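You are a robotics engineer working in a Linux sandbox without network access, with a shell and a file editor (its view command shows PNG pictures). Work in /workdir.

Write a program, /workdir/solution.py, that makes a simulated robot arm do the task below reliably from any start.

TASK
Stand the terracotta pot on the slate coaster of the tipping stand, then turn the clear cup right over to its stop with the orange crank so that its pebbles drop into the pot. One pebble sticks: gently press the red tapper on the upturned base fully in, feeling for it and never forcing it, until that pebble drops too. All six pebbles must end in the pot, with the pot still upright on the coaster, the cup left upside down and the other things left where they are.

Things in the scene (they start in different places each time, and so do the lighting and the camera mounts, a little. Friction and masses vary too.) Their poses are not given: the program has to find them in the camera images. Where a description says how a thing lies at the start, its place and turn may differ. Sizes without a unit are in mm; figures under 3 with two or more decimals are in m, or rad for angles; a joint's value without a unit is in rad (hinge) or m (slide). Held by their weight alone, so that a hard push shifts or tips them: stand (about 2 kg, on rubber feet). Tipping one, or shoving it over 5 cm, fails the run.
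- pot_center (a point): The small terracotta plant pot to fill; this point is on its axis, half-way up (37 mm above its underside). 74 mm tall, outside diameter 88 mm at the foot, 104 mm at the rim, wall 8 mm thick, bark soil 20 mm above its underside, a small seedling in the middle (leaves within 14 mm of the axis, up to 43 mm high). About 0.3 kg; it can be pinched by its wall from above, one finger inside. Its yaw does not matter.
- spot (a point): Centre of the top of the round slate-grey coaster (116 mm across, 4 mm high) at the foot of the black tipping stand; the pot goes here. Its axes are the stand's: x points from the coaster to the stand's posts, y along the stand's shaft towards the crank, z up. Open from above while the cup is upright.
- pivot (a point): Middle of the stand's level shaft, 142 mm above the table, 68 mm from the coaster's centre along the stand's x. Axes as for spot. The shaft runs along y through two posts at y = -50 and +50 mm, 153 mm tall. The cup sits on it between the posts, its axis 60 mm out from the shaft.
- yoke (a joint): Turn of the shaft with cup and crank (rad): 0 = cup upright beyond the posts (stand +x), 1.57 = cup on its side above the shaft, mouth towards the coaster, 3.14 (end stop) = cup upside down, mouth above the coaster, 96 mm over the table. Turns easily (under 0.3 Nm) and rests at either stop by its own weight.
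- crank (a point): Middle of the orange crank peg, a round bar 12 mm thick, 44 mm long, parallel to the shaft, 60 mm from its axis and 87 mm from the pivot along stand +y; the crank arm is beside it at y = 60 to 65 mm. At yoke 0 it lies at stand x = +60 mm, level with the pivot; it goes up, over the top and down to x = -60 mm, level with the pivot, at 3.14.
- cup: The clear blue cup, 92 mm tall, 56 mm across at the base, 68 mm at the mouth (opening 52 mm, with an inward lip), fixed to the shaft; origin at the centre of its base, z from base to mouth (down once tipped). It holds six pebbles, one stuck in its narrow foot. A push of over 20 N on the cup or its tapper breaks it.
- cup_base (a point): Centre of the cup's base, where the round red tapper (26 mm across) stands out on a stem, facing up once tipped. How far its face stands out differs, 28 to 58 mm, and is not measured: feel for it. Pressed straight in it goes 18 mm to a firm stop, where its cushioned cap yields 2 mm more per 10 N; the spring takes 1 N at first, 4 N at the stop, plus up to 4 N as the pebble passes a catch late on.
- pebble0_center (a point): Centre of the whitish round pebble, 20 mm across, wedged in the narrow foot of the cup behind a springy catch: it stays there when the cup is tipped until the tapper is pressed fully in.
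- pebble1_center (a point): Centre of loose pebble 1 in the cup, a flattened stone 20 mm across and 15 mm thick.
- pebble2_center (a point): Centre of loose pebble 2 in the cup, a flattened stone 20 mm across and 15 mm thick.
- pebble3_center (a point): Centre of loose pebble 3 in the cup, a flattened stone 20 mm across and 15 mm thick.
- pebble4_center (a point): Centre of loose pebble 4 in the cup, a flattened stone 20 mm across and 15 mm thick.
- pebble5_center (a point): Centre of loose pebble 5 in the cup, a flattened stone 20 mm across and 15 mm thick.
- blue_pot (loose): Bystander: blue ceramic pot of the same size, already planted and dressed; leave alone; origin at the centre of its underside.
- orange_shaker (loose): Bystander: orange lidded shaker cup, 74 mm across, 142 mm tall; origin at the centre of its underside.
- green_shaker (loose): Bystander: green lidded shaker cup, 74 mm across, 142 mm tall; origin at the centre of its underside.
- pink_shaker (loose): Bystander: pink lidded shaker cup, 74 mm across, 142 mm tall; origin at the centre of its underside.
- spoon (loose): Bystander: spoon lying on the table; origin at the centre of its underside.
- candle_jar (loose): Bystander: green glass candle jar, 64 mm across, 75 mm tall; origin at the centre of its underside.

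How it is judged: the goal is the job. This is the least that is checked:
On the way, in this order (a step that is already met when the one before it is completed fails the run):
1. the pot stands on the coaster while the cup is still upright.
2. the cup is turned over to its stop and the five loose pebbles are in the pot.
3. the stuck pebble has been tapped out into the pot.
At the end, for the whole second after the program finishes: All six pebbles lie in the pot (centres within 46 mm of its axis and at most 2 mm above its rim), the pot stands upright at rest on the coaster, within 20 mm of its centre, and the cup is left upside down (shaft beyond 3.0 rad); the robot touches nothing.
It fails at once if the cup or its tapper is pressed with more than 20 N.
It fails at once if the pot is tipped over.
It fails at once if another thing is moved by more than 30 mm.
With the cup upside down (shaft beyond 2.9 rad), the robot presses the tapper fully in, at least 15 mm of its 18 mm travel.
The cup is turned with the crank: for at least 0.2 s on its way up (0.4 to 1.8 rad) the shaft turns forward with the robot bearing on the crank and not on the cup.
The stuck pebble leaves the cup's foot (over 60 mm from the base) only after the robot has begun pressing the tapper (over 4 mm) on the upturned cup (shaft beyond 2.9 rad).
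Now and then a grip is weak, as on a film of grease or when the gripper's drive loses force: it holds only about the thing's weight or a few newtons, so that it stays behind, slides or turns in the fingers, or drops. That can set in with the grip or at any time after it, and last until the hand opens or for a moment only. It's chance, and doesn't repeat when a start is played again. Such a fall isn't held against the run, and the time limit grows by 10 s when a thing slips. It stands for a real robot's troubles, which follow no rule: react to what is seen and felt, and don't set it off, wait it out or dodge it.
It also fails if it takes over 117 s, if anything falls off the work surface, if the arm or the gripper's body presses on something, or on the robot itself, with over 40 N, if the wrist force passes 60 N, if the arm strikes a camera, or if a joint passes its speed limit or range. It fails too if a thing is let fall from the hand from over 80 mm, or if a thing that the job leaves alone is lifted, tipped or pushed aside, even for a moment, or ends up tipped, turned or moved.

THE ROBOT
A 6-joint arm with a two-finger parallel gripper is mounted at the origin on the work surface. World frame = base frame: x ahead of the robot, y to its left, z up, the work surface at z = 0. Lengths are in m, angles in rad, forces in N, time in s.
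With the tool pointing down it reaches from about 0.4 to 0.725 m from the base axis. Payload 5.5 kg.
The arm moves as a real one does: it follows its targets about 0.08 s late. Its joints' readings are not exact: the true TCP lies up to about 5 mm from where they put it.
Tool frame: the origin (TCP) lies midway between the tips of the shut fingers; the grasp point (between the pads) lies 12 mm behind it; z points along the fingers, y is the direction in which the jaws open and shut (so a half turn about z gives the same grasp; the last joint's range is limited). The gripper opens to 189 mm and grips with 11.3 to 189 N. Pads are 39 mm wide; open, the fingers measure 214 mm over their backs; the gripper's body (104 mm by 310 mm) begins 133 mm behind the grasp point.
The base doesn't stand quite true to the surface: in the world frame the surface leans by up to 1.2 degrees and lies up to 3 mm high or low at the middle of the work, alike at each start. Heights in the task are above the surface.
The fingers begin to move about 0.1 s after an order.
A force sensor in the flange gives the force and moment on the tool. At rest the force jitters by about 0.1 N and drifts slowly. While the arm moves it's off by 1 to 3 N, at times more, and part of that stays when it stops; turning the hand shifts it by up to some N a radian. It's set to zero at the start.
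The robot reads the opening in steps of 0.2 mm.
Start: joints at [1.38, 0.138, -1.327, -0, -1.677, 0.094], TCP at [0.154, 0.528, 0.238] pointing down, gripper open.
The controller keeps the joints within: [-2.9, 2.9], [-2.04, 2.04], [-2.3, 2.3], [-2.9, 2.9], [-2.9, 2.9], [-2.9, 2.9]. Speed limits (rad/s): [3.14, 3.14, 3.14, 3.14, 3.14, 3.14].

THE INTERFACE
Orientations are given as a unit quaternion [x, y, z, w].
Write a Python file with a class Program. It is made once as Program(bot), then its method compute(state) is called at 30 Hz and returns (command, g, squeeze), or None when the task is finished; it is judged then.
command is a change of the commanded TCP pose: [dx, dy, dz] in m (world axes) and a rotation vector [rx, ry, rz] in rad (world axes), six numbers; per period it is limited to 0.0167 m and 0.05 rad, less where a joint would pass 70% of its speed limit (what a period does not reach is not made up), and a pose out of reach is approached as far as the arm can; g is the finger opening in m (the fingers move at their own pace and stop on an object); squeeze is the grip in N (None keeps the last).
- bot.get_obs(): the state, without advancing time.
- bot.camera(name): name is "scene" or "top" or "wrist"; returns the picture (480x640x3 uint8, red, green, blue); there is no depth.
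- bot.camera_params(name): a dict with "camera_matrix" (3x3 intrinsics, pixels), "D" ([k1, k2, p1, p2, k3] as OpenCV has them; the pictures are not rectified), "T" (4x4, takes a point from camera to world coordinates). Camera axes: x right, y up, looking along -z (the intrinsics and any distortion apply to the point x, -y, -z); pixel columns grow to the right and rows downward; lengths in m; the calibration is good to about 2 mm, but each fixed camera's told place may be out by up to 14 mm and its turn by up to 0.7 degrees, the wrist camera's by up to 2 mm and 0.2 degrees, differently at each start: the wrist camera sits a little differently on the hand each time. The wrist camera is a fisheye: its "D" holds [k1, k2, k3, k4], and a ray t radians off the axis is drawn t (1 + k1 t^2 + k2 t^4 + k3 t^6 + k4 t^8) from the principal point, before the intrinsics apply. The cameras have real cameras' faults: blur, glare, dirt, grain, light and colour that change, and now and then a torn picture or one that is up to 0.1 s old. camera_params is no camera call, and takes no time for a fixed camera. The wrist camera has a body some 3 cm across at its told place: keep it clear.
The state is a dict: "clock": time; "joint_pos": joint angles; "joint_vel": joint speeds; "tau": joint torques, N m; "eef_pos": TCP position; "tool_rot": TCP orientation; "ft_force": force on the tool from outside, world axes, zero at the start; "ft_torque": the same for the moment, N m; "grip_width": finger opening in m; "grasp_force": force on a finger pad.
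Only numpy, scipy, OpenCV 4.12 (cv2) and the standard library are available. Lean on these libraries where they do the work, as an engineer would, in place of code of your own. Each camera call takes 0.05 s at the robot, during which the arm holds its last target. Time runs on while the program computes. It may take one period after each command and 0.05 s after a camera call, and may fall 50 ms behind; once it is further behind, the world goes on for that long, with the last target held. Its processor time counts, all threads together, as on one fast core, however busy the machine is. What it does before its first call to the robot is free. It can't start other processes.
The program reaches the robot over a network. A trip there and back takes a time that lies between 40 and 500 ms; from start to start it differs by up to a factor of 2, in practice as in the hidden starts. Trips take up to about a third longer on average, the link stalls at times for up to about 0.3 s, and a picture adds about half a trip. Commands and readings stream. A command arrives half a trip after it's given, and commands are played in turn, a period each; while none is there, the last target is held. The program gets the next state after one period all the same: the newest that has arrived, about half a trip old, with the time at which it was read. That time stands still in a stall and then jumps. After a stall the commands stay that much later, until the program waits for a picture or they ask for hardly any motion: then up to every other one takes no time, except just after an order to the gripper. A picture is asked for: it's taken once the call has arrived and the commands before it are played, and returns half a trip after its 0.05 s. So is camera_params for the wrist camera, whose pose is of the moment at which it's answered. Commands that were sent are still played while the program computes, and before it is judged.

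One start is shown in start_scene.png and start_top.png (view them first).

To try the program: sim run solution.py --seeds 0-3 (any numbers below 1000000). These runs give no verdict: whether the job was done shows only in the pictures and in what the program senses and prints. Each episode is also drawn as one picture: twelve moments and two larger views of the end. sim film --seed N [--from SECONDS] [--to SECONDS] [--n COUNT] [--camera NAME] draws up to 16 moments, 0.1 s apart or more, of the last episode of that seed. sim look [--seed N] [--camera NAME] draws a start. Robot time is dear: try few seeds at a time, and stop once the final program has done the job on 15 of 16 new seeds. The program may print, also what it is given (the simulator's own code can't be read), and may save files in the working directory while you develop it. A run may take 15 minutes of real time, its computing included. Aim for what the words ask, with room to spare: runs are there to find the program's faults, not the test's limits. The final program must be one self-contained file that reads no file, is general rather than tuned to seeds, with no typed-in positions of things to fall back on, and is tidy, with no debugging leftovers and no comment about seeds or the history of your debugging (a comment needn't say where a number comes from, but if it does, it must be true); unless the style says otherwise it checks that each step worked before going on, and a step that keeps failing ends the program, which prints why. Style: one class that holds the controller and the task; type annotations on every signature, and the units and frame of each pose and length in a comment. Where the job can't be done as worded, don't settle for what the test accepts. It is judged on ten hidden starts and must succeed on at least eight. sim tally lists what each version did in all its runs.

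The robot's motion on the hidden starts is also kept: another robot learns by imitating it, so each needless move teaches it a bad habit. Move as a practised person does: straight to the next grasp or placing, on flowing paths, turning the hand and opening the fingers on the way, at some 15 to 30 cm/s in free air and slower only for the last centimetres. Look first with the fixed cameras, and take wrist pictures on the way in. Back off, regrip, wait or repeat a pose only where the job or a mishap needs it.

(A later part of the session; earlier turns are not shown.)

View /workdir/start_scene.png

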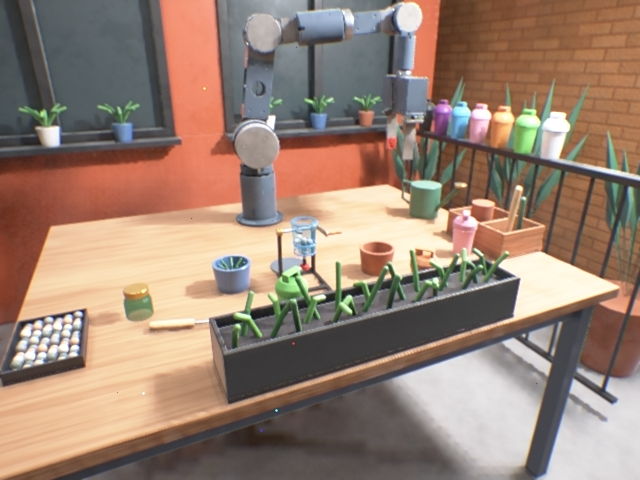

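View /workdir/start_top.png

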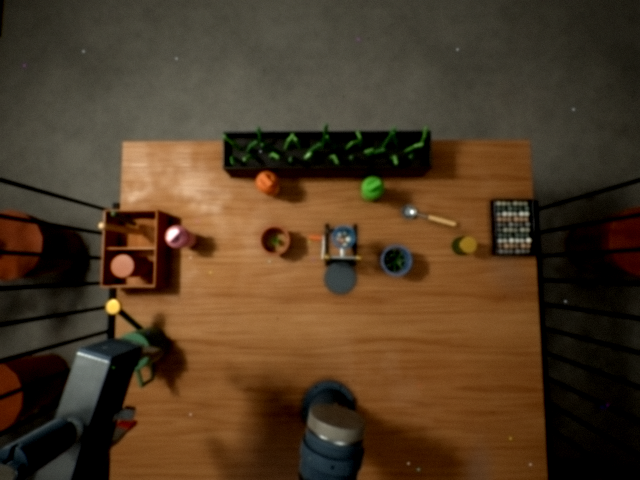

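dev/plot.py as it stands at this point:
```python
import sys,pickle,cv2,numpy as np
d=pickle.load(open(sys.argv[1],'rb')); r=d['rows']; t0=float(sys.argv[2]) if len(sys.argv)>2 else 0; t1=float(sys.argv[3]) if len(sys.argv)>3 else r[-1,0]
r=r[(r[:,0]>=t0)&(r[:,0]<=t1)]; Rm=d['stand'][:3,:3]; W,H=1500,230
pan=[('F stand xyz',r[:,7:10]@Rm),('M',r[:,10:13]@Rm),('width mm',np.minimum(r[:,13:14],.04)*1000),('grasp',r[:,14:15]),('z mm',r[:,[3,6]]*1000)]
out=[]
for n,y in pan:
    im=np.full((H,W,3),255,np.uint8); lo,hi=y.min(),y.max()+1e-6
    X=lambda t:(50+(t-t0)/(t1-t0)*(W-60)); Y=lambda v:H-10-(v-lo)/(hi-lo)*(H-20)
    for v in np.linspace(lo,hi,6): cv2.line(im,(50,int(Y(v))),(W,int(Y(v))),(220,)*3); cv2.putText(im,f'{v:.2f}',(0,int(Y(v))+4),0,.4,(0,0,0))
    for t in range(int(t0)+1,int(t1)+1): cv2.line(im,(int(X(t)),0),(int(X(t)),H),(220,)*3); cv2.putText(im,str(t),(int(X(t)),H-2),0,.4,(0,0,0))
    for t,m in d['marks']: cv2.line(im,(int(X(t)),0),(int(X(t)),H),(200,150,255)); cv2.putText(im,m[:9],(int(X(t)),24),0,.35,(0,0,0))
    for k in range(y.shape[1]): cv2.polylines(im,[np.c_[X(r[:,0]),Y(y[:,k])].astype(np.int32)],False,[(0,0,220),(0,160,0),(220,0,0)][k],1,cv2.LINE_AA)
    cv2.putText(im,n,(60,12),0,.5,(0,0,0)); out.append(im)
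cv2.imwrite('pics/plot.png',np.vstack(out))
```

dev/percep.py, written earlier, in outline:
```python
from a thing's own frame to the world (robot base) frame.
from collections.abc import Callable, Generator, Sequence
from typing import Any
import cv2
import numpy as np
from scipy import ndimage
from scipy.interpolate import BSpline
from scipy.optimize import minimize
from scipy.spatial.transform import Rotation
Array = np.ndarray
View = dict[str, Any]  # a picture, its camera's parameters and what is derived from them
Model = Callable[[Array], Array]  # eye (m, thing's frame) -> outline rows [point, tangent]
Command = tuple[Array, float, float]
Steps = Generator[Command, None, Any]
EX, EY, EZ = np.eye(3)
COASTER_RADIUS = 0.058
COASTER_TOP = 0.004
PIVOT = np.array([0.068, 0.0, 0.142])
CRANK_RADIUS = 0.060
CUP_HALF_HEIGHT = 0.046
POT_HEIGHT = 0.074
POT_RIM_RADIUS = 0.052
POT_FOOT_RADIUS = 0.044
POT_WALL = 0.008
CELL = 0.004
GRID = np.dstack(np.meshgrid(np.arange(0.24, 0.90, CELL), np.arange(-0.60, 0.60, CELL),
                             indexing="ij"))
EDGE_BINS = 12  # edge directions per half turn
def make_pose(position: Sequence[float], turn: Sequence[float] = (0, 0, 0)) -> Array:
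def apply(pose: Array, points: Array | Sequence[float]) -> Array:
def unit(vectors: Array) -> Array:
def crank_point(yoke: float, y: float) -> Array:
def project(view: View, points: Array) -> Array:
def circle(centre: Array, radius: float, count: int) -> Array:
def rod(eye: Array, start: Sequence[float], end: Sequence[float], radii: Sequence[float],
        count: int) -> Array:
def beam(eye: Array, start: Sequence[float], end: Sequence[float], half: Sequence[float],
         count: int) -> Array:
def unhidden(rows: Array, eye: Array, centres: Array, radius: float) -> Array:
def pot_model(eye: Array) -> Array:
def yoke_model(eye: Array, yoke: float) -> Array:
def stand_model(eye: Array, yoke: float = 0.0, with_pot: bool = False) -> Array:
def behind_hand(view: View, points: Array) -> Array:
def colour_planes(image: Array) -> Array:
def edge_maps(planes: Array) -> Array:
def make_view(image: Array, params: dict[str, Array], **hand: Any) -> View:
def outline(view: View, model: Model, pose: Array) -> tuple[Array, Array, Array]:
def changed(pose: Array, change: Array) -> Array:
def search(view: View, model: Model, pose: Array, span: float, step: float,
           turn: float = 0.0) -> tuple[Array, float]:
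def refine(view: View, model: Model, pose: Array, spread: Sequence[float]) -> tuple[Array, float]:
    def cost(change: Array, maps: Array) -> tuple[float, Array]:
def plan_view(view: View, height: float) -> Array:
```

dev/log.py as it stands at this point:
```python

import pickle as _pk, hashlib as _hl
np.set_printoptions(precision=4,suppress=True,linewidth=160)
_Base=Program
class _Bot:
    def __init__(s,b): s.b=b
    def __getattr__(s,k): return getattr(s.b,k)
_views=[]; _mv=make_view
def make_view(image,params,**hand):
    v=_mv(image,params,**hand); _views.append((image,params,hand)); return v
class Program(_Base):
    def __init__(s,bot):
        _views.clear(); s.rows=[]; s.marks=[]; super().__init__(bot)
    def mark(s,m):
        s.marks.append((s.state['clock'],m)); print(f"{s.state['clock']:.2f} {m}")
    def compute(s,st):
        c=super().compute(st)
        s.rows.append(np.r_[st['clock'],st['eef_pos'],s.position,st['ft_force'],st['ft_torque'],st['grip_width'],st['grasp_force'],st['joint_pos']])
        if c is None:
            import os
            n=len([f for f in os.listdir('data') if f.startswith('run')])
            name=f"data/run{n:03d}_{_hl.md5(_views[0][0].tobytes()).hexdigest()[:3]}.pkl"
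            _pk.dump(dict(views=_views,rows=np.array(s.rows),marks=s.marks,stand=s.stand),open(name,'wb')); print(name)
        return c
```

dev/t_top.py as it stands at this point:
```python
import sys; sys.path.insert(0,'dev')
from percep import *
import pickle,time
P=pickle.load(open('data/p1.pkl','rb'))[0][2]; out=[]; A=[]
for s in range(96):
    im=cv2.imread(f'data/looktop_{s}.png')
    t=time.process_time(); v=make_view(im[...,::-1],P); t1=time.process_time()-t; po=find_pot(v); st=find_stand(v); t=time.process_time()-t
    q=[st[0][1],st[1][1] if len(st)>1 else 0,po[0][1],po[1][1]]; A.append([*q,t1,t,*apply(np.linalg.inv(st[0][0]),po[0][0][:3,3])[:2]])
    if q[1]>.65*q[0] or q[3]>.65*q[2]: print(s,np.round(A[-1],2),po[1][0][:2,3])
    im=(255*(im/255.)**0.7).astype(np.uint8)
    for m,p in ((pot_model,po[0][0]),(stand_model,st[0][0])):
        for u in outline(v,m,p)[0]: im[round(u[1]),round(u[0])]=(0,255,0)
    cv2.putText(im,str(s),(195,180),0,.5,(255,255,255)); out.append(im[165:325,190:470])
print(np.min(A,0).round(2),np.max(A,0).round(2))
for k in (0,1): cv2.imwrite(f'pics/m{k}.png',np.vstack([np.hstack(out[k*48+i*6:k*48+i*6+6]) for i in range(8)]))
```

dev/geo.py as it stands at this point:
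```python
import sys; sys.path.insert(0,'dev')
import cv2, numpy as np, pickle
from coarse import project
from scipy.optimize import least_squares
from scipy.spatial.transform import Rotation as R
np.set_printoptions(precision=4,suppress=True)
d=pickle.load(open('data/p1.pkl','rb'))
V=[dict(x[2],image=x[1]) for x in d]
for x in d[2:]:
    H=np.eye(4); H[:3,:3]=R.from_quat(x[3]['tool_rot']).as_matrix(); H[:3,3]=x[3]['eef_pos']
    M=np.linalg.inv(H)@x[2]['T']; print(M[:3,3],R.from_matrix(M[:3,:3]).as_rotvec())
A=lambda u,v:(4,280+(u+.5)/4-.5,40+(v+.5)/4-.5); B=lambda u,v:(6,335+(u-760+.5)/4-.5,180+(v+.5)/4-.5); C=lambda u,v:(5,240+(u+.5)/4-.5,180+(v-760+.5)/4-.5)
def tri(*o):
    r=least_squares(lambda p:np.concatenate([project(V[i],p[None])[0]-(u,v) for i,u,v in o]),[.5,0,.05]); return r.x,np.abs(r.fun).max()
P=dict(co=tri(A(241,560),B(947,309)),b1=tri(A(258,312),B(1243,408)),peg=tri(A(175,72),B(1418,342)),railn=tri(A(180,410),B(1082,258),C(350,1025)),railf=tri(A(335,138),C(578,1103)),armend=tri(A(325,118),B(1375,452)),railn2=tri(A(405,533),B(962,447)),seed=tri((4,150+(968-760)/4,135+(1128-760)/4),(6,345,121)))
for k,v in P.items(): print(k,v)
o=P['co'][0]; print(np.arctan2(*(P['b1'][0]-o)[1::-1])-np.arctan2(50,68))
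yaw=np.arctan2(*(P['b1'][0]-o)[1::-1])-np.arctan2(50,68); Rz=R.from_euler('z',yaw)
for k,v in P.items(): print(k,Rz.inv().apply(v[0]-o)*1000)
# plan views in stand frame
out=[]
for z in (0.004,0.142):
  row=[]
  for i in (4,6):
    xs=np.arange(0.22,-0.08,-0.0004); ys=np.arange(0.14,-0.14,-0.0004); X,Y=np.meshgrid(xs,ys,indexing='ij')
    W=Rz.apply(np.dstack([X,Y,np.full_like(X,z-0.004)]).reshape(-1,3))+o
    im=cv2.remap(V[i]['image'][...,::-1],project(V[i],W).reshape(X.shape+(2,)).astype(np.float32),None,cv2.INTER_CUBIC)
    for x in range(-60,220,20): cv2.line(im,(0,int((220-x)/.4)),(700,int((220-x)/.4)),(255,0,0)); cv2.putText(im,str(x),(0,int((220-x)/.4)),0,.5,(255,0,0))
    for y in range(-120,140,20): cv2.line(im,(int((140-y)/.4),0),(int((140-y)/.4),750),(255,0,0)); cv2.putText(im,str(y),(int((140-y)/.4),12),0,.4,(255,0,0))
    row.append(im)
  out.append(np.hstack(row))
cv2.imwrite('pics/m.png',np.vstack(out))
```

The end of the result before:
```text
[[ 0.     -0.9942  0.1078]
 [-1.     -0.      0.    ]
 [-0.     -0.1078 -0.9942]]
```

```bash
cd /workdir; sim run dev/try.py --seeds 4; python3 dev/plot.py $(ls data/run* | tail -1)
```

View /workdir/pics/plot.png

```text
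seed 4: stopped at 117.01 s: out of time (117.01 s, 0.53 s of it while the program computed)
  peaks (forces smoothed over 0.04 s; joint_speed as a share of its limit): {'wrist_N': 44.71, 'joint_speed': 0.46}
  printed:
    top [0.522 0.194 0.   ] [ 0.522 -0.024  0.   ] -0.2499999999999991
    wrist [ 0.5291  0.1983 -0.0007] 0.40120586973889566 [ 0.5378 -0.0294 -0.0016] -0.20307636207035065 0.37388913609147206
    3.35 descend
    5.80 grip
    6.40 carry True
    8.33 feel
    9.55 release True
    crank [ 0.5383 -0.031   0.0022] [-0.1987 -0.0082  0.016 ] 0.352694282258131 [-0.0024  0.0016  0.004 ] 0.4223487377166748
    12.69 grip peg
    13.48 turn True
    15.98 turned
    turned [ 0.5367 -0.031   0.0015] [-0.1934 -0.0094  0.0194] 0.37062758859160305
    19.40 press [ 0.5421 -0.0358  0.1896]
seed 4 drawn, picture: /workdir/pics/film_3_4.png
1 run
ls: cannot access 'data/run*': No such file or directory
Traceback (most recent call last):
  File "/workdir/dev/plot.py", line 2, in <module>
    d=pickle.load(open(sys.argv[1],'rb')); r=d['rows']; t0=float(sys.argv[2]) if len(sys.argv)>2 else 0; t1=float(sys.argv[3]) if len(sys.argv)>3 else r[-1,0]
                       ~~~~~~~~^^^
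IndexError: list index out of range
```

```text
The path /workdir/pics/plot.png does not exist. Please provide a valid path.
```

```bash
cd /workdir; sim film --seed 4 --from 5 --to 26 --n 16 --camera wrist
```

View /workdir/pics/film_3_4.png

```text
picture: /workdir/pics/part_0_4.png
```

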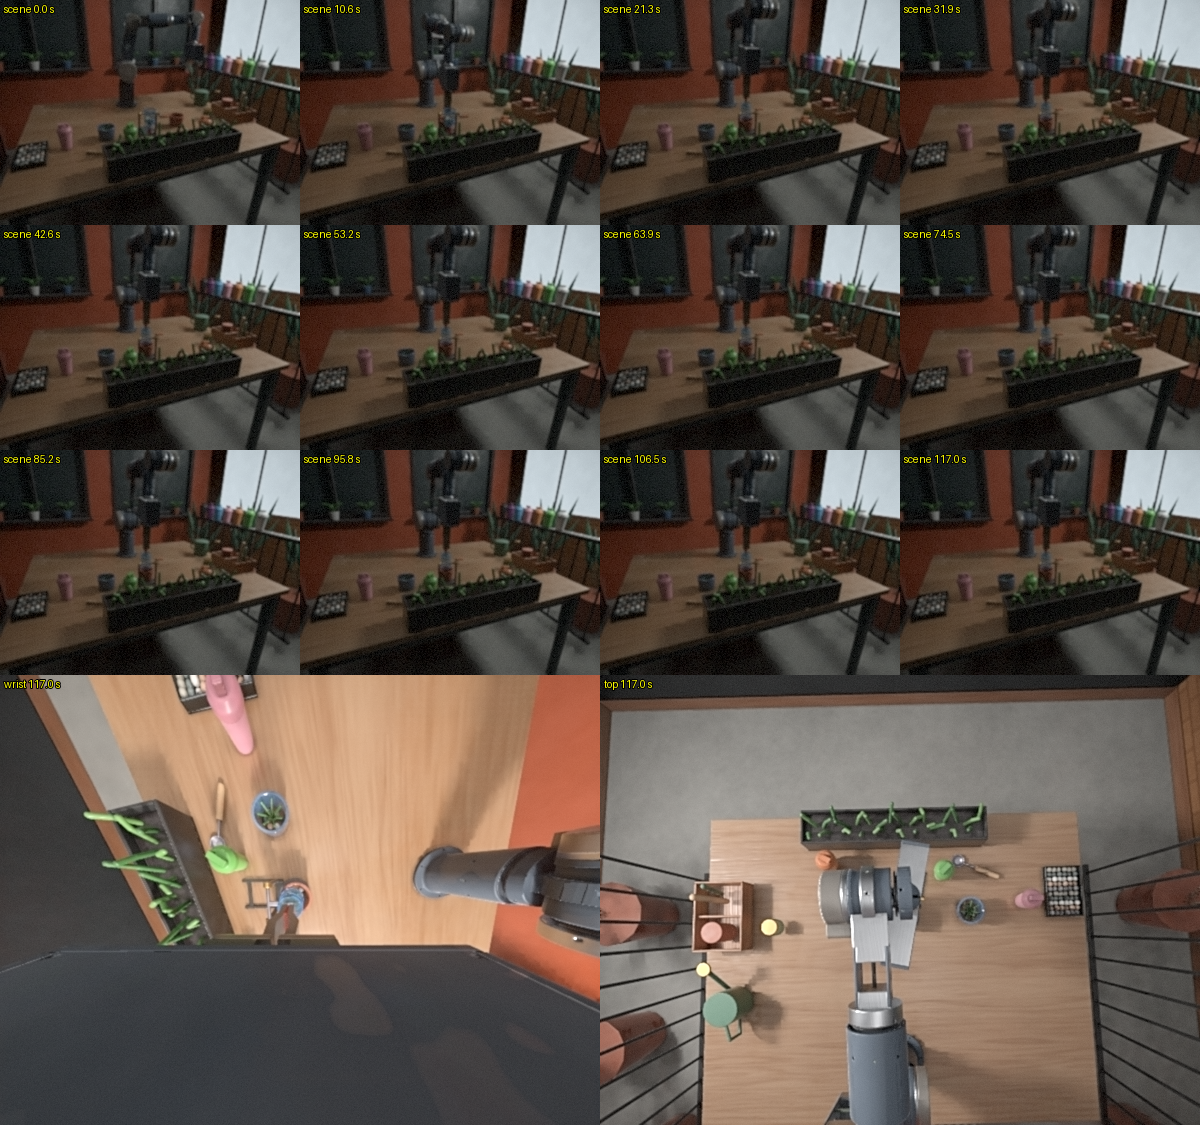

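```bash
cd /workdir; sed -i 's/        c=super().compute(st)/        c=super().compute(st) if st["clock"]<getattr(s,"cap",27) else None/' dev/log.py; cat dev/percep.py dev/consts.py dev/ctrl.py dev/log.py > dev/try.py;  sim run dev/try.py --seeds 4; python3 dev/plot.py $(ls data/run* | tail -1)
```

View /workdir/pics/plot.png

```text
seed 4: ran (28.52 s, 0.47 s of it while the program computed)
  peaks (forces smoothed over 0.04 s; joint_speed as a share of its limit): {'wrist_N': 46.19, 'joint_speed': 0.46}
  printed:
    top [0.522 0.194 0.   ] [ 0.522 -0.024  0.   ] -0.2499999999999991
    wrist [ 0.529   0.1981 -0.0015] 0.39746207943196693 [ 0.5377 -0.0295 -0.0015] -0.19953635009453463 0.3735623648232694
    3.35 descend
    5.71 grip
    6.35 carry True
    8.29 feel
    9.61 release True
    crank [ 0.538  -0.0308  0.0025] [-0.1995 -0.0065  0.0166] 0.35106672625772356 [-0.0024  0.0016  0.004 ] 0.39806848764419556
    12.72 grip peg
    13.47 turn True
    15.98 turned
    turned [ 0.5366 -0.0309  0.0019] [-0.1937 -0.0065  0.0191] 0.37520742947160407
    19.43 press [ 0.5425 -0.0357  0.1899]
    data/run000_271.pkl
seed 4 drawn, picture: /workdir/pics/film_4_4.png
1 run
```

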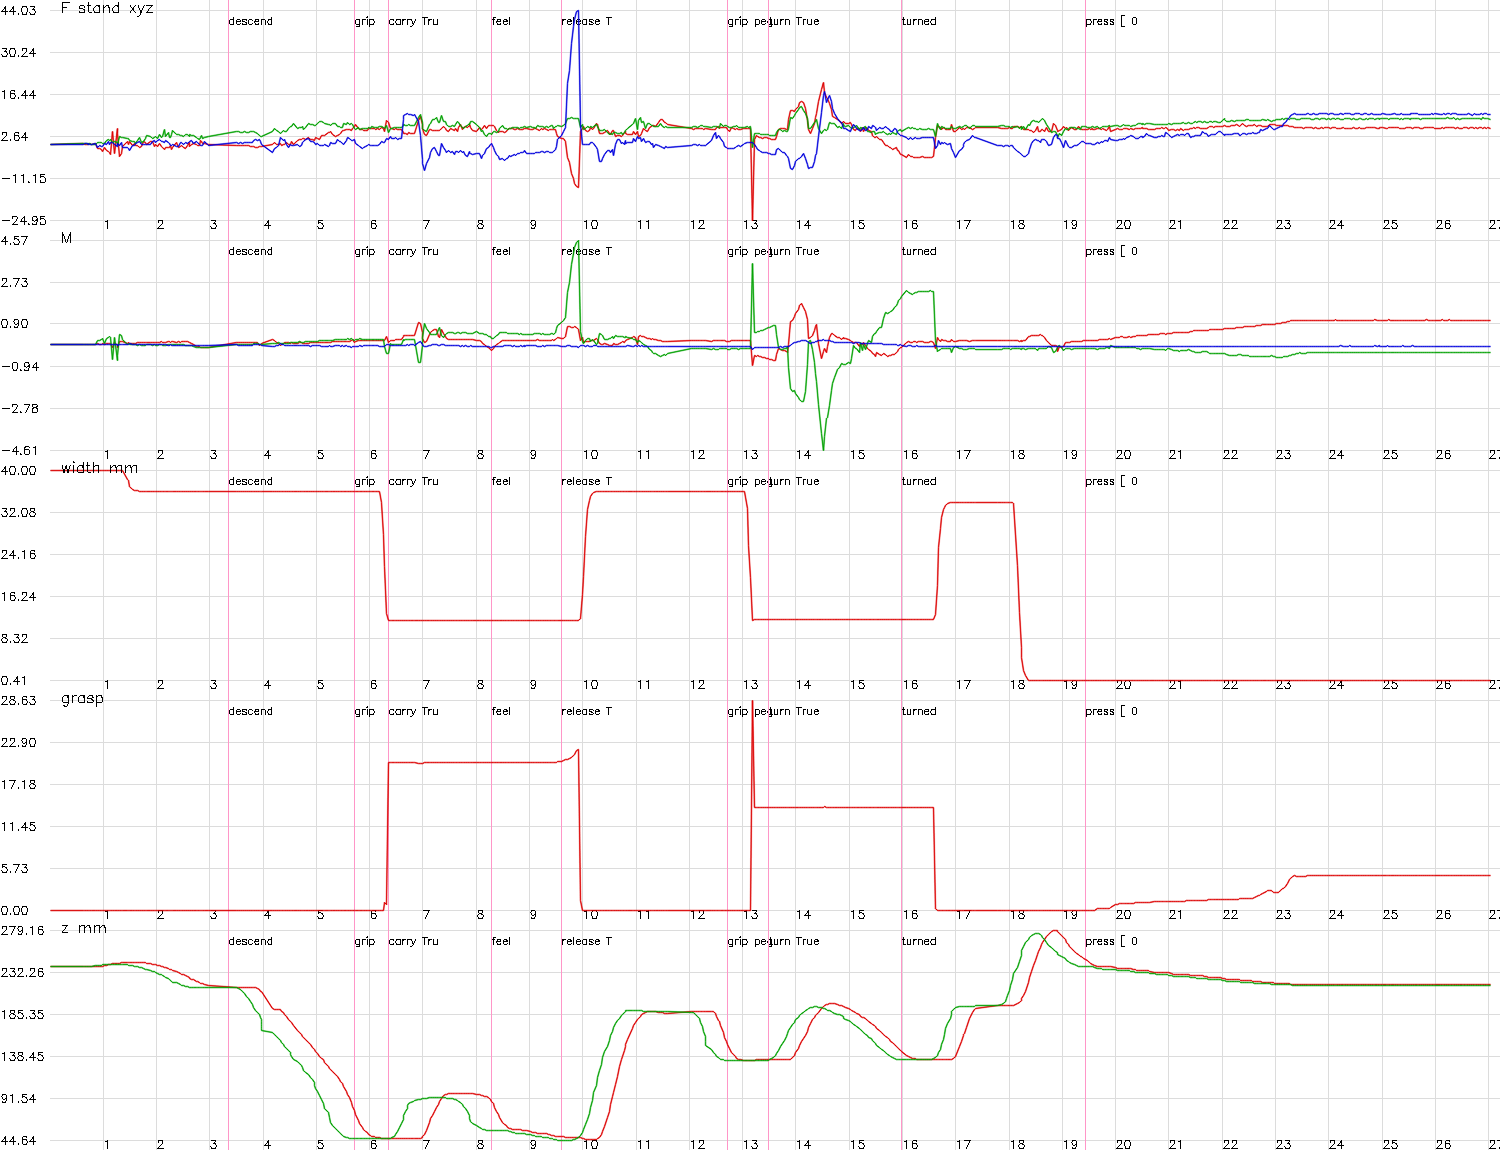

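```bash
cd /workdir; cat > dev/rows.py <<'E'
import sys,pickle,numpy as np
np.set_printoptions(precision=1,suppress=True,linewidth=200)
d=pickle.load(open(sys.argv[1],'rb')); r=d['rows']; Ti=np.linalg.inv(d['stand']); Rm=d['stand'][:3,:3]
for a in sys.argv[2:]:
    t0,t1,k=map(float,a.split(':')); print()
    for x in r[(r[:,0]>=t0)&(r[:,0]<=t1)][::int(k)]:
        f=lambda v,p=1:' '.join(f'{u:6.{p}f}' for u in v)
        print(f'{x[0]:.2f} |',f((x[1:4]@Ti[:3,:3].T+Ti[:3,3])*1e3),'|',f((x[4:7]@Ti[:3,:3].T+Ti[:3,3])*1e3),'|',f(x[7:10]@Rm),'|',f(x[10:13]@Rm,2),f'| {x[13]*1e3:.1f} {x[14]:.2f}')
E
python3 dev/rows.py data/run000* 5.6:10.1:3 12.6:16.8:3 19.2:24.5:5
```

```text

5.62 | -100.2  224.8   86.3 |  -96.9  223.8   41.0 |    4.8    6.3    1.9 |   0.15   0.24  -0.09 | 35.9 0.00
5.71 |  -98.8  224.9   72.3 |  -96.9  223.7   40.6 |    5.7    5.1    1.5 |   0.11   0.16  -0.09 | 35.9 0.00
5.82 |  -97.9  225.1   57.2 |  -96.9  223.7   40.6 |    4.8    4.7   -0.7 |   0.17   0.24  -0.06 | 35.9 0.00
5.92 |  -97.6  224.8   49.0 |  -96.9  223.7   40.6 |    4.6    5.1   -0.9 |   0.17   0.23  -0.06 | 35.9 0.00
6.01 |  -97.3  224.7   44.7 |  -96.9  223.7   40.6 |    5.1    5.2   -0.4 |   0.17   0.22  -0.06 | 35.9 0.00
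6.12 |  -97.1  224.6   41.9 |  -96.9  223.7   40.6 |    4.8    5.5   -0.5 |   0.18   0.22  -0.06 | 35.9 0.00
6.22 |  -97.1  224.5   41.3 |  -96.9  223.7   40.6 |    5.3    5.8    0.9 |   0.17   0.24  -0.07 | 33.9 0.00
6.32 |  -96.8  224.4   41.3 |  -96.9  223.7   40.6 |    7.6    6.2    1.9 |   0.36  -0.37  -0.00 | 13.0 0.76
6.42 |  -96.8  224.4   41.3 |  -96.9  223.8   42.0 |    5.0    5.2    1.9 |   0.20   0.01  -0.03 | 11.6 20.09
6.53 |  -96.8  224.4   41.3 |  -96.9  223.8   48.6 |    4.9    5.3    1.6 |   0.22  -0.01  -0.04 | 11.6 20.09
6.62 |  -96.8  224.4   41.3 |  -96.8  223.2   61.9 |    3.7    6.2    8.1 |   0.36   0.21  -0.03 | 11.6 20.12
6.71 |  -96.8  224.4   41.3 |  -95.9  218.7   74.5 |    3.3    6.0    9.9 |   0.39   0.22  -0.02 | 11.6 20.12
6.77 |  -96.7  224.4   41.3 |  -93.4  206.5   81.3 |    3.5    6.1    9.9 |   0.39   0.22  -0.02 | 11.6 20.12
6.92 |  -96.8  224.4   41.3 |  -89.5  187.4   84.8 |    7.6    8.8    7.4 |   0.95  -0.78   0.10 | 11.6 20.02
7.00 |  -99.5  221.5   42.7 |  -84.9  166.0   86.6 |    5.1    5.2   -6.5 |   0.26   0.31  -0.05 | 11.6 19.93
7.12 |  -99.3  219.1   59.2 |  -80.2  144.5   87.5 |    4.8    6.5   -4.5 |   0.45   0.50  -0.04 | 11.6 20.06
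7.21 |  -96.3  215.7   71.6 |  -75.4  123.0   88.1 |    4.4    8.2   -1.3 |   0.66   0.45  -0.00 | 11.6 20.05
7.31 |  -91.2  204.8   82.0 |  -70.3  101.6   88.5 |    4.4    7.0   -3.6 |   0.31   0.76  -0.06 | 11.6 20.06
7.42 |  -83.1  185.3   90.1 |  -65.1   80.3   88.6 |    5.2    7.6   -2.1 |   0.35   0.42  -0.04 | 11.6 20.05
7.53 |  -78.5  163.6   92.0 |  -59.6   59.0   88.4 |    5.3    5.7   -2.7 |   0.20   0.51  -0.06 | 11.6 20.05
7.61 |  -74.6  145.4   92.7 |  -54.1   37.8   87.3 |    4.9    6.3   -2.3 |   0.21   0.50  -0.06 | 11.6 20.05
7.71 |  -69.9  123.4   93.3 |  -49.1   18.9   84.3 |    6.3    6.2   -2.2 |   0.21   0.49  -0.07 | 11.6 20.05
7.80 |  -65.7  103.3   93.6 |  -45.9    6.8   77.7 |    5.9    5.8   -3.8 |   0.20   0.51  -0.06 | 11.6 20.05
7.88 |  -62.3   86.9   93.7 |  -44.8    2.8   67.1 |    6.4    6.4   -3.1 |   0.21   0.48  -0.07 | 11.6 20.05
8.01 |  -56.3   57.6   93.3 |  -44.6    2.3   59.0 |    4.0    6.4   -3.0 |   0.18   0.57  -0.07 | 11.6 20.06
8.12 |  -49.8   33.1   92.1 |  -44.6    2.2   55.0 |    5.2    4.4   -3.8 |   0.06   0.48  -0.08 | 11.6 20.05
8.22 |  -44.4   15.5   90.2 |  -44.6    2.2   53.5 |    6.2    3.6   -1.1 |  -0.14   0.34  -0.11 | 11.6 20.05
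8.32 |  -41.6    5.7   83.3 |  -44.6    2.2   53.4 |    6.2    4.1   -1.1 |  -0.18   0.28  -0.11 | 11.6 20.05
8.41 |  -41.9    2.5   71.8 |  -44.6    2.2   53.4 |    3.8    4.2   -4.2 |   0.04   0.45  -0.09 | 11.6 20.05
8.53 |  -43.5    2.2   60.6 |  -44.6    2.2   53.4 |    3.8    5.0   -5.3 |   0.19   0.54  -0.07 | 11.6 20.05
8.62 |  -44.0    2.1   56.4 |  -44.6    2.2   52.8 |    5.1    5.2   -3.9 |   0.18   0.49  -0.06 | 11.6 20.05
8.71 |  -44.2    2.1   54.7 |  -44.6    2.2   51.3 |    4.9    5.5   -3.5 |   0.19   0.47  -0.06 | 11.6 20.05
8.81 |  -44.3    2.1   54.3 |  -44.6    2.1   50.3 |    4.8    5.1   -3.0 |   0.17   0.46  -0.07 | 11.6 20.05
8.90 |  -44.3    2.2   53.9 |  -44.6    2.1   49.9 |    5.1    5.6   -2.4 |   0.18   0.44  -0.06 | 11.6 20.05
9.03 |  -44.4    2.2   52.1 |  -44.6    2.1   48.9 |    4.7    5.8   -3.2 |   0.18   0.46  -0.06 | 11.6 20.05
9.12 |  -44.5    2.1   50.9 |  -44.6    2.1   47.4 |    5.1    5.2   -2.9 |   0.19   0.47  -0.06 | 11.6 20.05
9.22 |  -44.6    2.1   50.4 |  -44.7    2.1   46.4 |    5.1    5.9   -2.6 |   0.19   0.46  -0.07 | 11.6 20.05
9.32 |  -44.5    2.1   49.9 |  -44.7    2.1   45.9 |    4.8    5.7   -2.5 |   0.20   0.45  -0.06 | 11.6 20.05
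9.41 |  -44.5    2.1   48.6 |  -44.7    2.0   44.6 |    4.7    6.0   -2.7 |   0.19   0.47  -0.06 | 11.6 20.05
9.48 |  -44.6    2.1   47.5 |  -44.7    2.0   43.5 |    4.7    5.7   -1.8 |   0.23   0.53  -0.05 | 11.6 20.11
9.61 |  -44.7    2.0   46.7 |  -44.7    2.0   43.0 |    1.9    5.7    2.7 |   0.27   0.97  -0.07 | 11.6 20.30
9.71 |  -44.7    2.1   45.9 |  -44.7    2.0   43.0 |   -4.4    8.5   19.7 |   0.80   2.29  -0.05 | 11.6 20.57
9.82 |  -44.6    2.1   45.7 |  -44.7    2.0   43.2 |  -11.5    8.5   38.6 |   0.76   3.96  -0.10 | 11.6 21.06
9.92 |  -44.6    2.1   45.5 |  -44.9    2.1   45.8 |  -14.3    8.3   44.0 |   0.68   4.57  -0.11 | 11.6 21.92
10.01 |  -43.8    2.3   44.5 |  -45.8    2.7   55.0 |    5.7    4.9   -0.3 |   0.10   0.06  -0.05 | 19.9 0.00

12.63 |  130.9   94.2  160.4 |  129.8   92.7  129.7 |    5.5    5.8    0.4 |   0.16  -0.19  -0.09 | 35.9 0.00
12.72 |  130.6   93.5  147.0 |  129.8   92.7  129.4 |    4.7    5.9   -1.6 |   0.15  -0.21  -0.08 | 35.9 0.00
12.82 |  130.1   93.0  135.4 |  129.8   92.7  129.4 |    5.2    5.7   -1.6 |   0.16  -0.19  -0.09 | 35.9 0.00
12.93 |  129.7   92.8  130.3 |  129.8   92.7  129.4 |    4.8    5.4   -0.6 |   0.16  -0.21  -0.08 | 35.9 0.00
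13.04 |  129.8   92.8  129.1 |  129.8   92.7  129.4 |    5.2    5.5    0.1 |   0.16  -0.18  -0.08 | 35.9 0.00
13.14 |  129.9   92.9  129.5 |  129.8   92.7  129.4 |    5.2    5.9    0.6 |   0.17  -0.16  -0.09 | 19.7 0.00
13.25 |  129.9   92.8  129.6 |  129.8   92.7  129.4 |    2.7    3.4   -1.2 |  -0.52   0.52  -0.13 | 11.8 14.00
13.34 |  129.9   92.7  129.6 |  129.8   92.7  129.4 |    2.2    3.2   -2.5 |  -0.54   0.60  -0.13 | 11.8 14.00
13.44 |  129.9   92.8  129.6 |  129.8   92.7  129.4 |    2.1    3.1   -2.9 |  -0.59   0.69  -0.14 | 11.8 14.00
13.54 |  129.9   92.7  129.7 |  129.8   92.7  130.7 |    1.7    2.9   -3.3 |  -0.66   0.80  -0.14 | 11.8 14.00
13.64 |  129.9   92.8  129.8 |  129.3   92.8  137.1 |    2.4    3.8   -1.8 |  -0.45   0.46  -0.13 | 11.8 14.00
13.75 |  129.8   92.7  129.7 |  126.8   92.8  148.0 |    5.1    4.1   -2.9 |  -0.25  -0.20  -0.11 | 11.8 14.00
13.85 |  129.8   92.7  129.8 |  122.0   92.9  159.0 |    4.8    4.0   -4.0 |  -0.35  -0.11  -0.11 | 11.8 14.00
13.93 |  128.7   92.5  131.8 |  115.0   92.9  168.8 |   11.1    8.3   -8.5 |   1.06  -2.04   0.03 | 11.8 14.00
14.04 |  126.3   91.9  142.3 |  106.3   93.0  177.0 |   12.4   11.4   -4.9 |   1.52  -2.32   0.14 | 11.8 14.01
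14.14 |  122.7   91.0  153.8 |   96.1   93.1  183.3 |   13.8   11.0   -3.1 |   1.61  -2.48   0.18 | 11.8 14.02
14.24 |  117.4   91.0  166.1 |   84.9   93.1  187.4 |    4.9    5.2   -8.0 |   0.28   0.14   0.09 | 11.8 14.01
14.35 |  109.0   91.6  177.4 |   73.3   93.2  189.3 |    6.7    7.0   -5.9 |   0.63  -0.80   0.11 | 11.8 14.01
14.43 |  102.3   92.5  183.1 |   62.7   93.3  188.9 |   14.0    5.0    2.4 |   0.05  -2.62   0.16 | 11.8 14.00
14.54 |   90.4   93.1  190.4 |   54.2   93.3  187.3 |   16.9    4.8   17.2 |  -0.16  -4.03   0.19 | 11.8 14.05
14.62 |   79.4   92.9  192.8 |   47.4   93.4  185.0 |   13.3    7.0   16.0 |   0.29  -2.67   0.17 | 11.8 14.01
14.72 |   67.0   92.7  192.9 |   41.8   93.4  182.4 |    8.9    6.7   10.0 |   0.38  -1.46   0.10 | 11.8 14.00
14.85 |   55.1   92.6  190.7 |   36.7   93.4  179.4 |    6.8    5.1    6.9 |   0.24  -0.84   0.09 | 11.8 13.99
14.93 |   49.0   92.6  188.5 |   31.8   93.4  175.8 |    6.8    5.9    5.0 |   0.25  -0.85   0.08 | 11.8 14.00
15.05 |   42.0   92.6  185.1 |   27.4   93.4  171.8 |    6.5    5.1    5.2 |   0.13  -0.60   0.08 | 11.8 14.00
15.14 |   37.0   92.6  182.0 |   23.4   93.5  167.3 |    5.1    6.0    5.0 |   0.08  -0.18   0.07 | 11.8 14.00
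15.25 |   31.6   92.6  178.0 |   19.8   93.5  162.5 |    5.6    5.0    4.8 |   0.02  -0.28   0.06 | 11.8 14.00
15.33 |   27.9   92.7  174.6 |   16.7   93.5  157.3 |    5.2    4.3    4.9 |  -0.17   0.03   0.06 | 11.8 14.00
15.44 |   23.4   92.7  169.5 |   14.2   93.5  151.9 |    2.8    4.0    6.0 |  -0.40   0.36   0.06 | 11.8 14.00
15.52 |   20.4   92.8  165.7 |   12.2   93.5  146.2 |    2.4    3.5    4.5 |  -0.33   0.57   0.04 | 11.8 14.02
15.65 |   16.0   92.8  158.7 |   10.8   93.5  140.4 |    0.6    4.1    5.0 |  -0.40   1.15  -0.02 | 11.8 13.98
15.75 |   13.3   92.9  153.0 |   10.1   93.5  135.4 |   -1.2    3.4    4.8 |  -0.50   1.40   0.01 | 11.8 14.00
15.85 |   11.2   92.8  147.6 |    9.9   93.4  131.8 |   -1.3    3.4    4.9 |  -0.42   1.60  -0.00 | 11.8 14.00
15.93 |    9.8   92.8  142.8 |    9.8   93.4  130.6 |   -2.3    4.6    3.6 |  -0.24   1.91  -0.03 | 11.8 14.00
15.98 |    9.1   92.8  139.9 |    9.8   93.4  130.5 |   -3.4    4.2    2.7 |  -0.12   2.08  -0.04 | 11.8 14.00
16.15 |    8.0   92.7  132.7 |    9.8   93.4  130.5 |   -4.1    5.0    2.2 |   0.09   2.22  -0.06 | 11.8 14.00
16.24 |    7.9   92.8  131.4 |    9.8   93.4  130.5 |   -4.5    5.3    2.1 |   0.11   2.26  -0.07 | 11.8 14.00
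16.32 |    7.9   92.8  131.1 |    9.8   93.4  130.5 |   -4.3    5.0    1.8 |   0.11   2.31  -0.07 | 11.8 14.00
16.45 |    7.9   92.8  131.0 |    9.8   93.4  130.5 |   -4.3    4.9    2.2 |   0.10   2.34  -0.08 | 11.8 14.00
16.55 |    7.9   92.7  131.0 |    9.8   93.5  131.0 |   -4.4    4.8    2.2 |   0.12   2.33  -0.07 | 11.8 14.00
16.65 |    8.8   93.1  131.0 |    9.9   93.5  135.4 |    6.0    6.6   -0.4 |   0.32  -0.32  -0.07 | 18.3 0.00
16.73 |    9.4   93.4  131.0 |    9.9   93.8  147.4 |    4.8    5.7    0.7 |   0.20  -0.18  -0.08 | 31.1 0.00

19.23 |    8.5    2.1  253.0 |    8.3    1.0  238.4 |    4.6    5.4   -0.4 |   0.14  -0.18  -0.09 | 0.4 0.00
19.39 |    8.4    1.5  245.8 |    8.3    0.9  236.0 |    4.8    5.7    0.7 |   0.16  -0.18  -0.08 | 0.4 0.00
19.56 |    8.4    1.3  239.2 |    8.3    0.9  236.0 |    5.1    5.7   -0.2 |   0.17  -0.18  -0.09 | 0.4 0.00
19.73 |    8.3    1.1  236.5 |    8.3    0.9  233.7 |    4.9    5.5    0.7 |   0.21  -0.18  -0.08 | 0.4 0.26
19.85 |    8.3    1.1  236.4 |    8.3    0.9  233.6 |    4.7    5.7    0.7 |   0.23  -0.12  -0.09 | 0.4 0.25
20.07 |    8.4    1.1  234.3 |    8.3    0.8  231.7 |    4.9    5.9    1.5 |   0.31  -0.11  -0.08 | 0.4 0.83
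20.20 |    8.4    1.0  234.1 |    8.3    0.8  231.5 |    4.9    6.1    2.0 |   0.32  -0.13  -0.08 | 0.4 0.83
20.40 |    8.4    1.0  232.3 |    8.3    0.8  229.8 |    5.2    6.6    1.9 |   0.39  -0.15  -0.08 | 0.4 1.00
20.54 |    8.4    1.0  231.9 |    8.3    0.8  229.5 |    5.1    6.6    2.4 |   0.41  -0.19  -0.09 | 0.4 0.99
20.73 |    8.4    1.0  230.2 |    8.3    0.8  228.3 |    4.9    6.5    2.2 |   0.46  -0.20  -0.08 | 0.4 1.13
20.89 |    8.4    1.0  229.9 |    8.3    0.8  227.5 |    5.1    6.6    2.6 |   0.46  -0.24  -0.09 | 0.4 1.11
21.05 |    8.4    1.0  228.5 |    8.2    0.7  226.3 |    4.9    6.5    2.1 |   0.50  -0.20  -0.07 | 0.4 1.22
21.23 |    8.3    0.9  227.9 |    8.2    0.7  225.6 |    5.0    6.7    3.0 |   0.53  -0.27  -0.07 | 0.4 1.17
21.40 |    8.4    0.9  226.8 |    8.2    0.7  224.5 |    5.0    6.8    2.3 |   0.55  -0.25  -0.08 | 0.4 1.29
21.55 |    8.3    0.9  226.0 |    8.2    0.7  223.7 |    5.6    7.3    2.9 |   0.60  -0.36  -0.07 | 0.4 1.28
21.73 |    8.3    0.9  224.7 |    8.2    0.7  222.3 |    5.5    7.1    2.5 |   0.63  -0.35  -0.08 | 0.4 1.37
21.87 |    8.3    0.9  224.1 |    8.2    0.6  221.8 |    5.7    7.4    3.2 |   0.66  -0.41  -0.08 | 0.4 1.36
22.03 |    8.3    0.9  223.0 |    8.2    0.6  220.6 |    6.2    8.3    2.8 |   0.70  -0.41  -0.09 | 0.4 1.42
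22.23 |    8.3    0.8  222.2 |    8.2    0.6  220.0 |    6.1    7.6    3.4 |   0.71  -0.47  -0.08 | 0.4 1.44
22.38 |    8.3    0.8  221.1 |    8.2    0.6  219.0 |    6.7    7.7    3.4 |   0.76  -0.47  -0.08 | 0.4 1.54
22.55 |    8.3    0.8  220.3 |    8.2    0.6  218.2 |    6.0    7.6    3.6 |   0.80  -0.51  -0.08 | 0.4 1.60
22.69 |    8.3    0.8  219.4 |    8.2    0.6  217.4 |    6.2    7.7    3.9 |   0.83  -0.52  -0.08 | 0.4 1.98
22.88 |    8.3    0.8  218.7 |    8.2    0.6  217.0 |    6.4    7.7    6.1 |   0.88  -0.53  -0.08 | 0.4 2.71
23.05 |    8.3    0.8  217.9 |    8.2    0.5  216.1 |    6.2    8.1    5.4 |   0.91  -0.56  -0.07 | 0.4 2.41
23.23 |    8.4    0.8  217.2 |    8.2    0.5  215.9 |    6.1    8.3    8.0 |   1.00  -0.51  -0.08 | 0.4 3.65
23.39 |    8.4    0.8  216.7 |    8.2    0.5  215.8 |    5.6    8.1    9.8 |   1.06  -0.38  -0.07 | 0.4 4.61
23.57 |    8.5    0.8  216.7 |    8.2    0.5  215.8 |    5.5    8.2    9.8 |   1.06  -0.37  -0.08 | 0.4 4.63
23.71 |    8.4    0.8  216.7 |    8.2    0.5  215.7 |    5.3    8.2    9.9 |   1.07  -0.37  -0.07 | 0.4 4.72
23.89 |    8.4    0.8  216.7 |    8.2    0.5  215.7 |    5.2    8.4    9.9 |   1.07  -0.37  -0.08 | 0.4 4.72
24.07 |    8.4    0.8  216.7 |    8.2    0.5  215.7 |    5.5    8.4   10.1 |   1.06  -0.36  -0.08 | 0.4 4.72
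24.22 |    8.4    0.8  216.7 |    8.2    0.5  215.7 |    5.2    8.2    9.9 |   1.06  -0.37  -0.06 | 0.4 4.72
24.38 |    8.4    0.8  216.7 |    8.2    0.5  215.7 |    5.2    8.5   10.0 |   1.07  -0.36  -0.06 | 0.4 4.72
```

```bash
cd /workdir; cat > dev/t_obs.py <<'E'
import sys; sys.path.insert(0,'dev')
from percep import *
import pickle,time
def find_bystanders(view):
    red, _, light = cv2.split(plan_view(view, 0.11))
    disc = (0, 0.032, 0.044, 0.060), (1, 1, 0, 0)
    tint = ring_match(red, *disc)
    shade = ring_match(light, *disc, 0.2)
    score = np.maximum(-tint, tint + np.minimum(shade + 0.15, 0))
    return [(GRID[c],score[c]) for c in peaks(score, 14) if score[c] > 0.42]
P=pickle.load(open('data/p1.pkl','rb'))[0][2]; out=[]
for s in range(48,96):
    im=cv2.imread(f'data/looktop_{s}.png'); v=make_view(im[...,::-1],P)
    im=(255*(im/255.)**0.7).astype(np.uint8)
    for p,q in find_bystanders(v):
        u=project(v,np.array([[*p,.11]]))[0].astype(int); cv2.circle(im,u,13,(0,255,255)); cv2.putText(im,f'{q*100:.0f}',u+(12,0),0,.35,(255,255,255))
    out.append(im[165:325,160:500])
cv2.imwrite('pics/m.png',np.vstack([np.hstack(out[i*5:i*5+5]) for i in range(9)]))
E
python3 dev/t_obs.py
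```

View /workdir/pics/m.png

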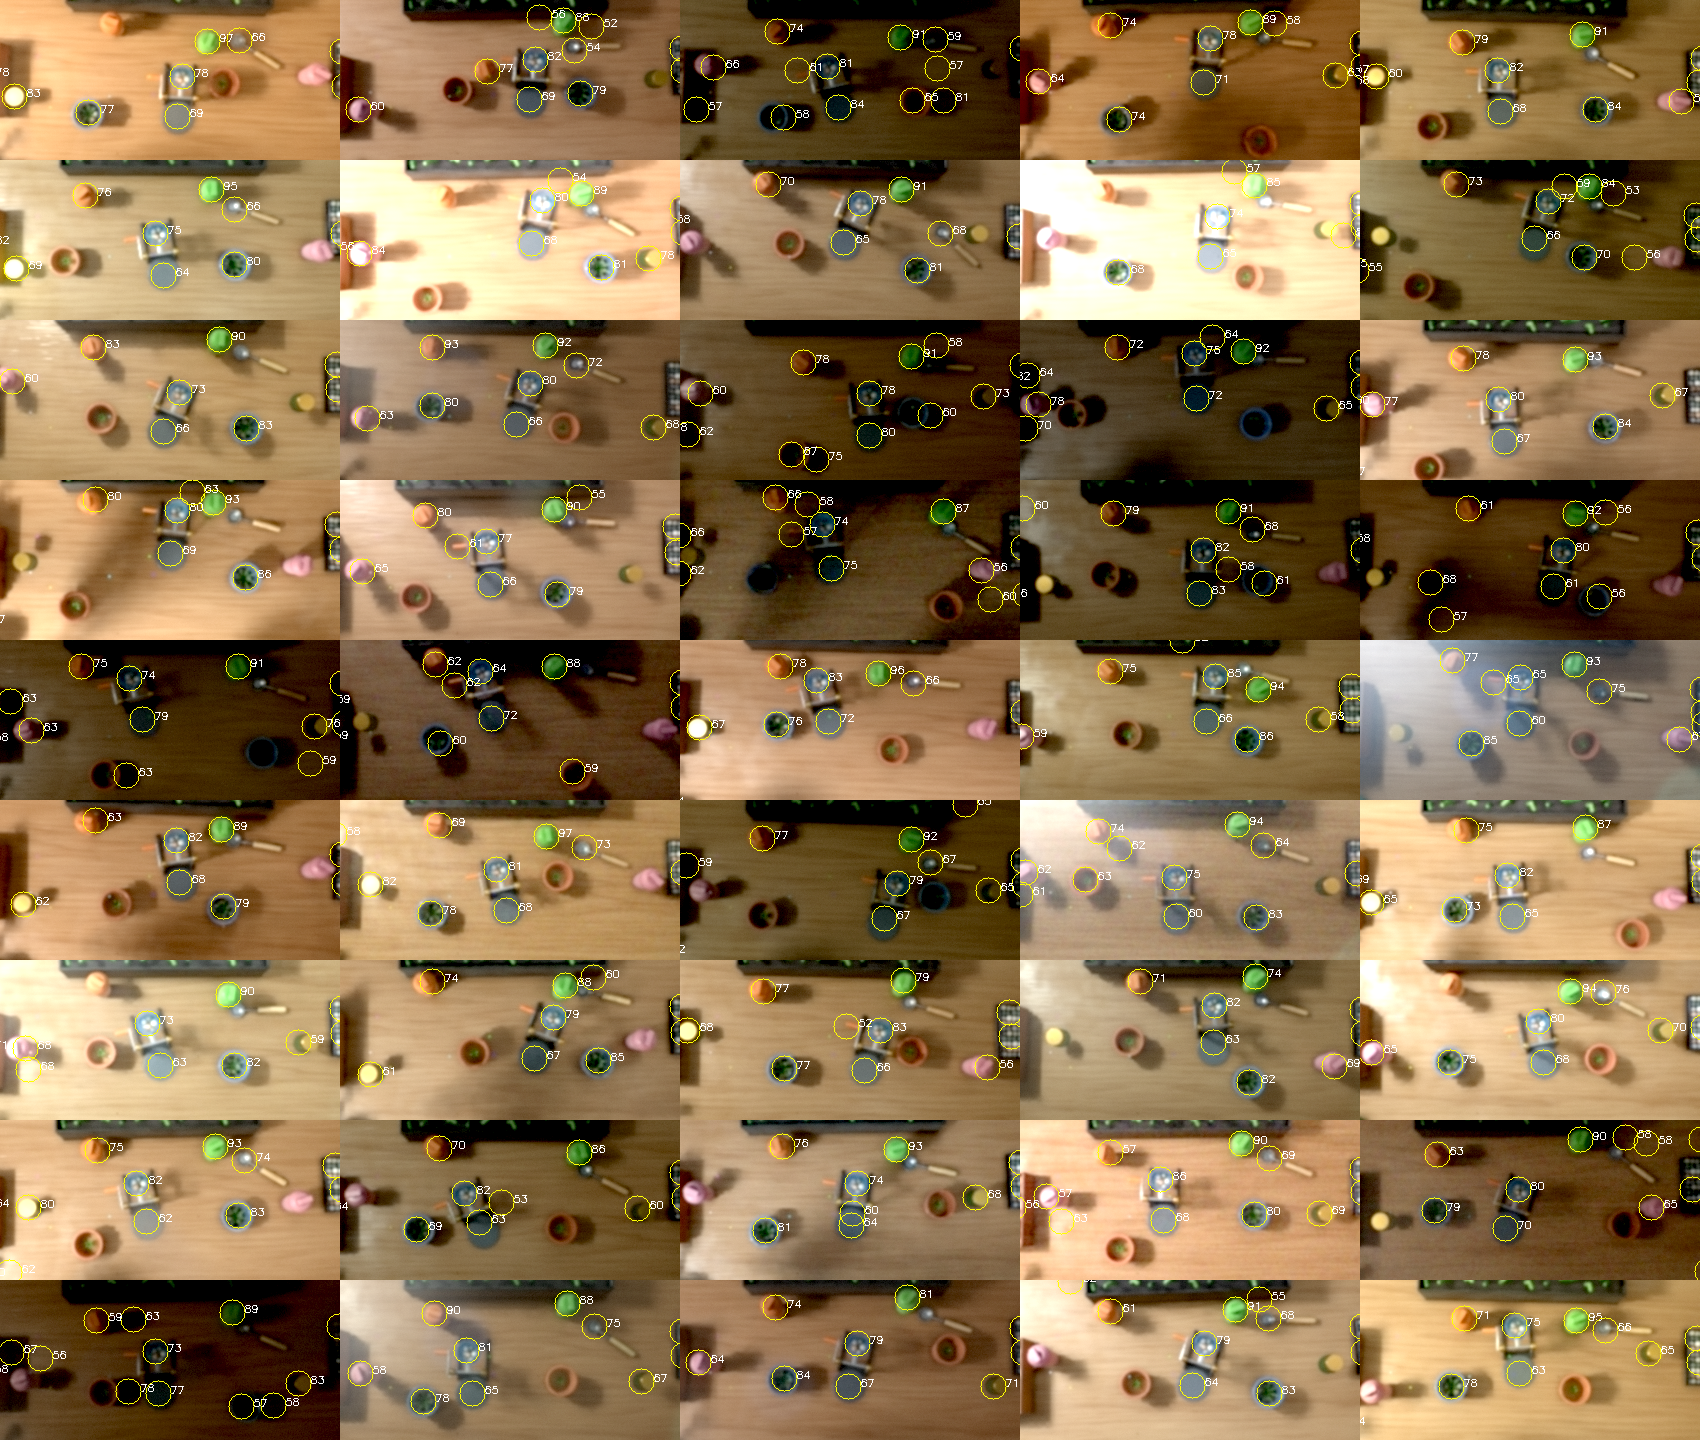

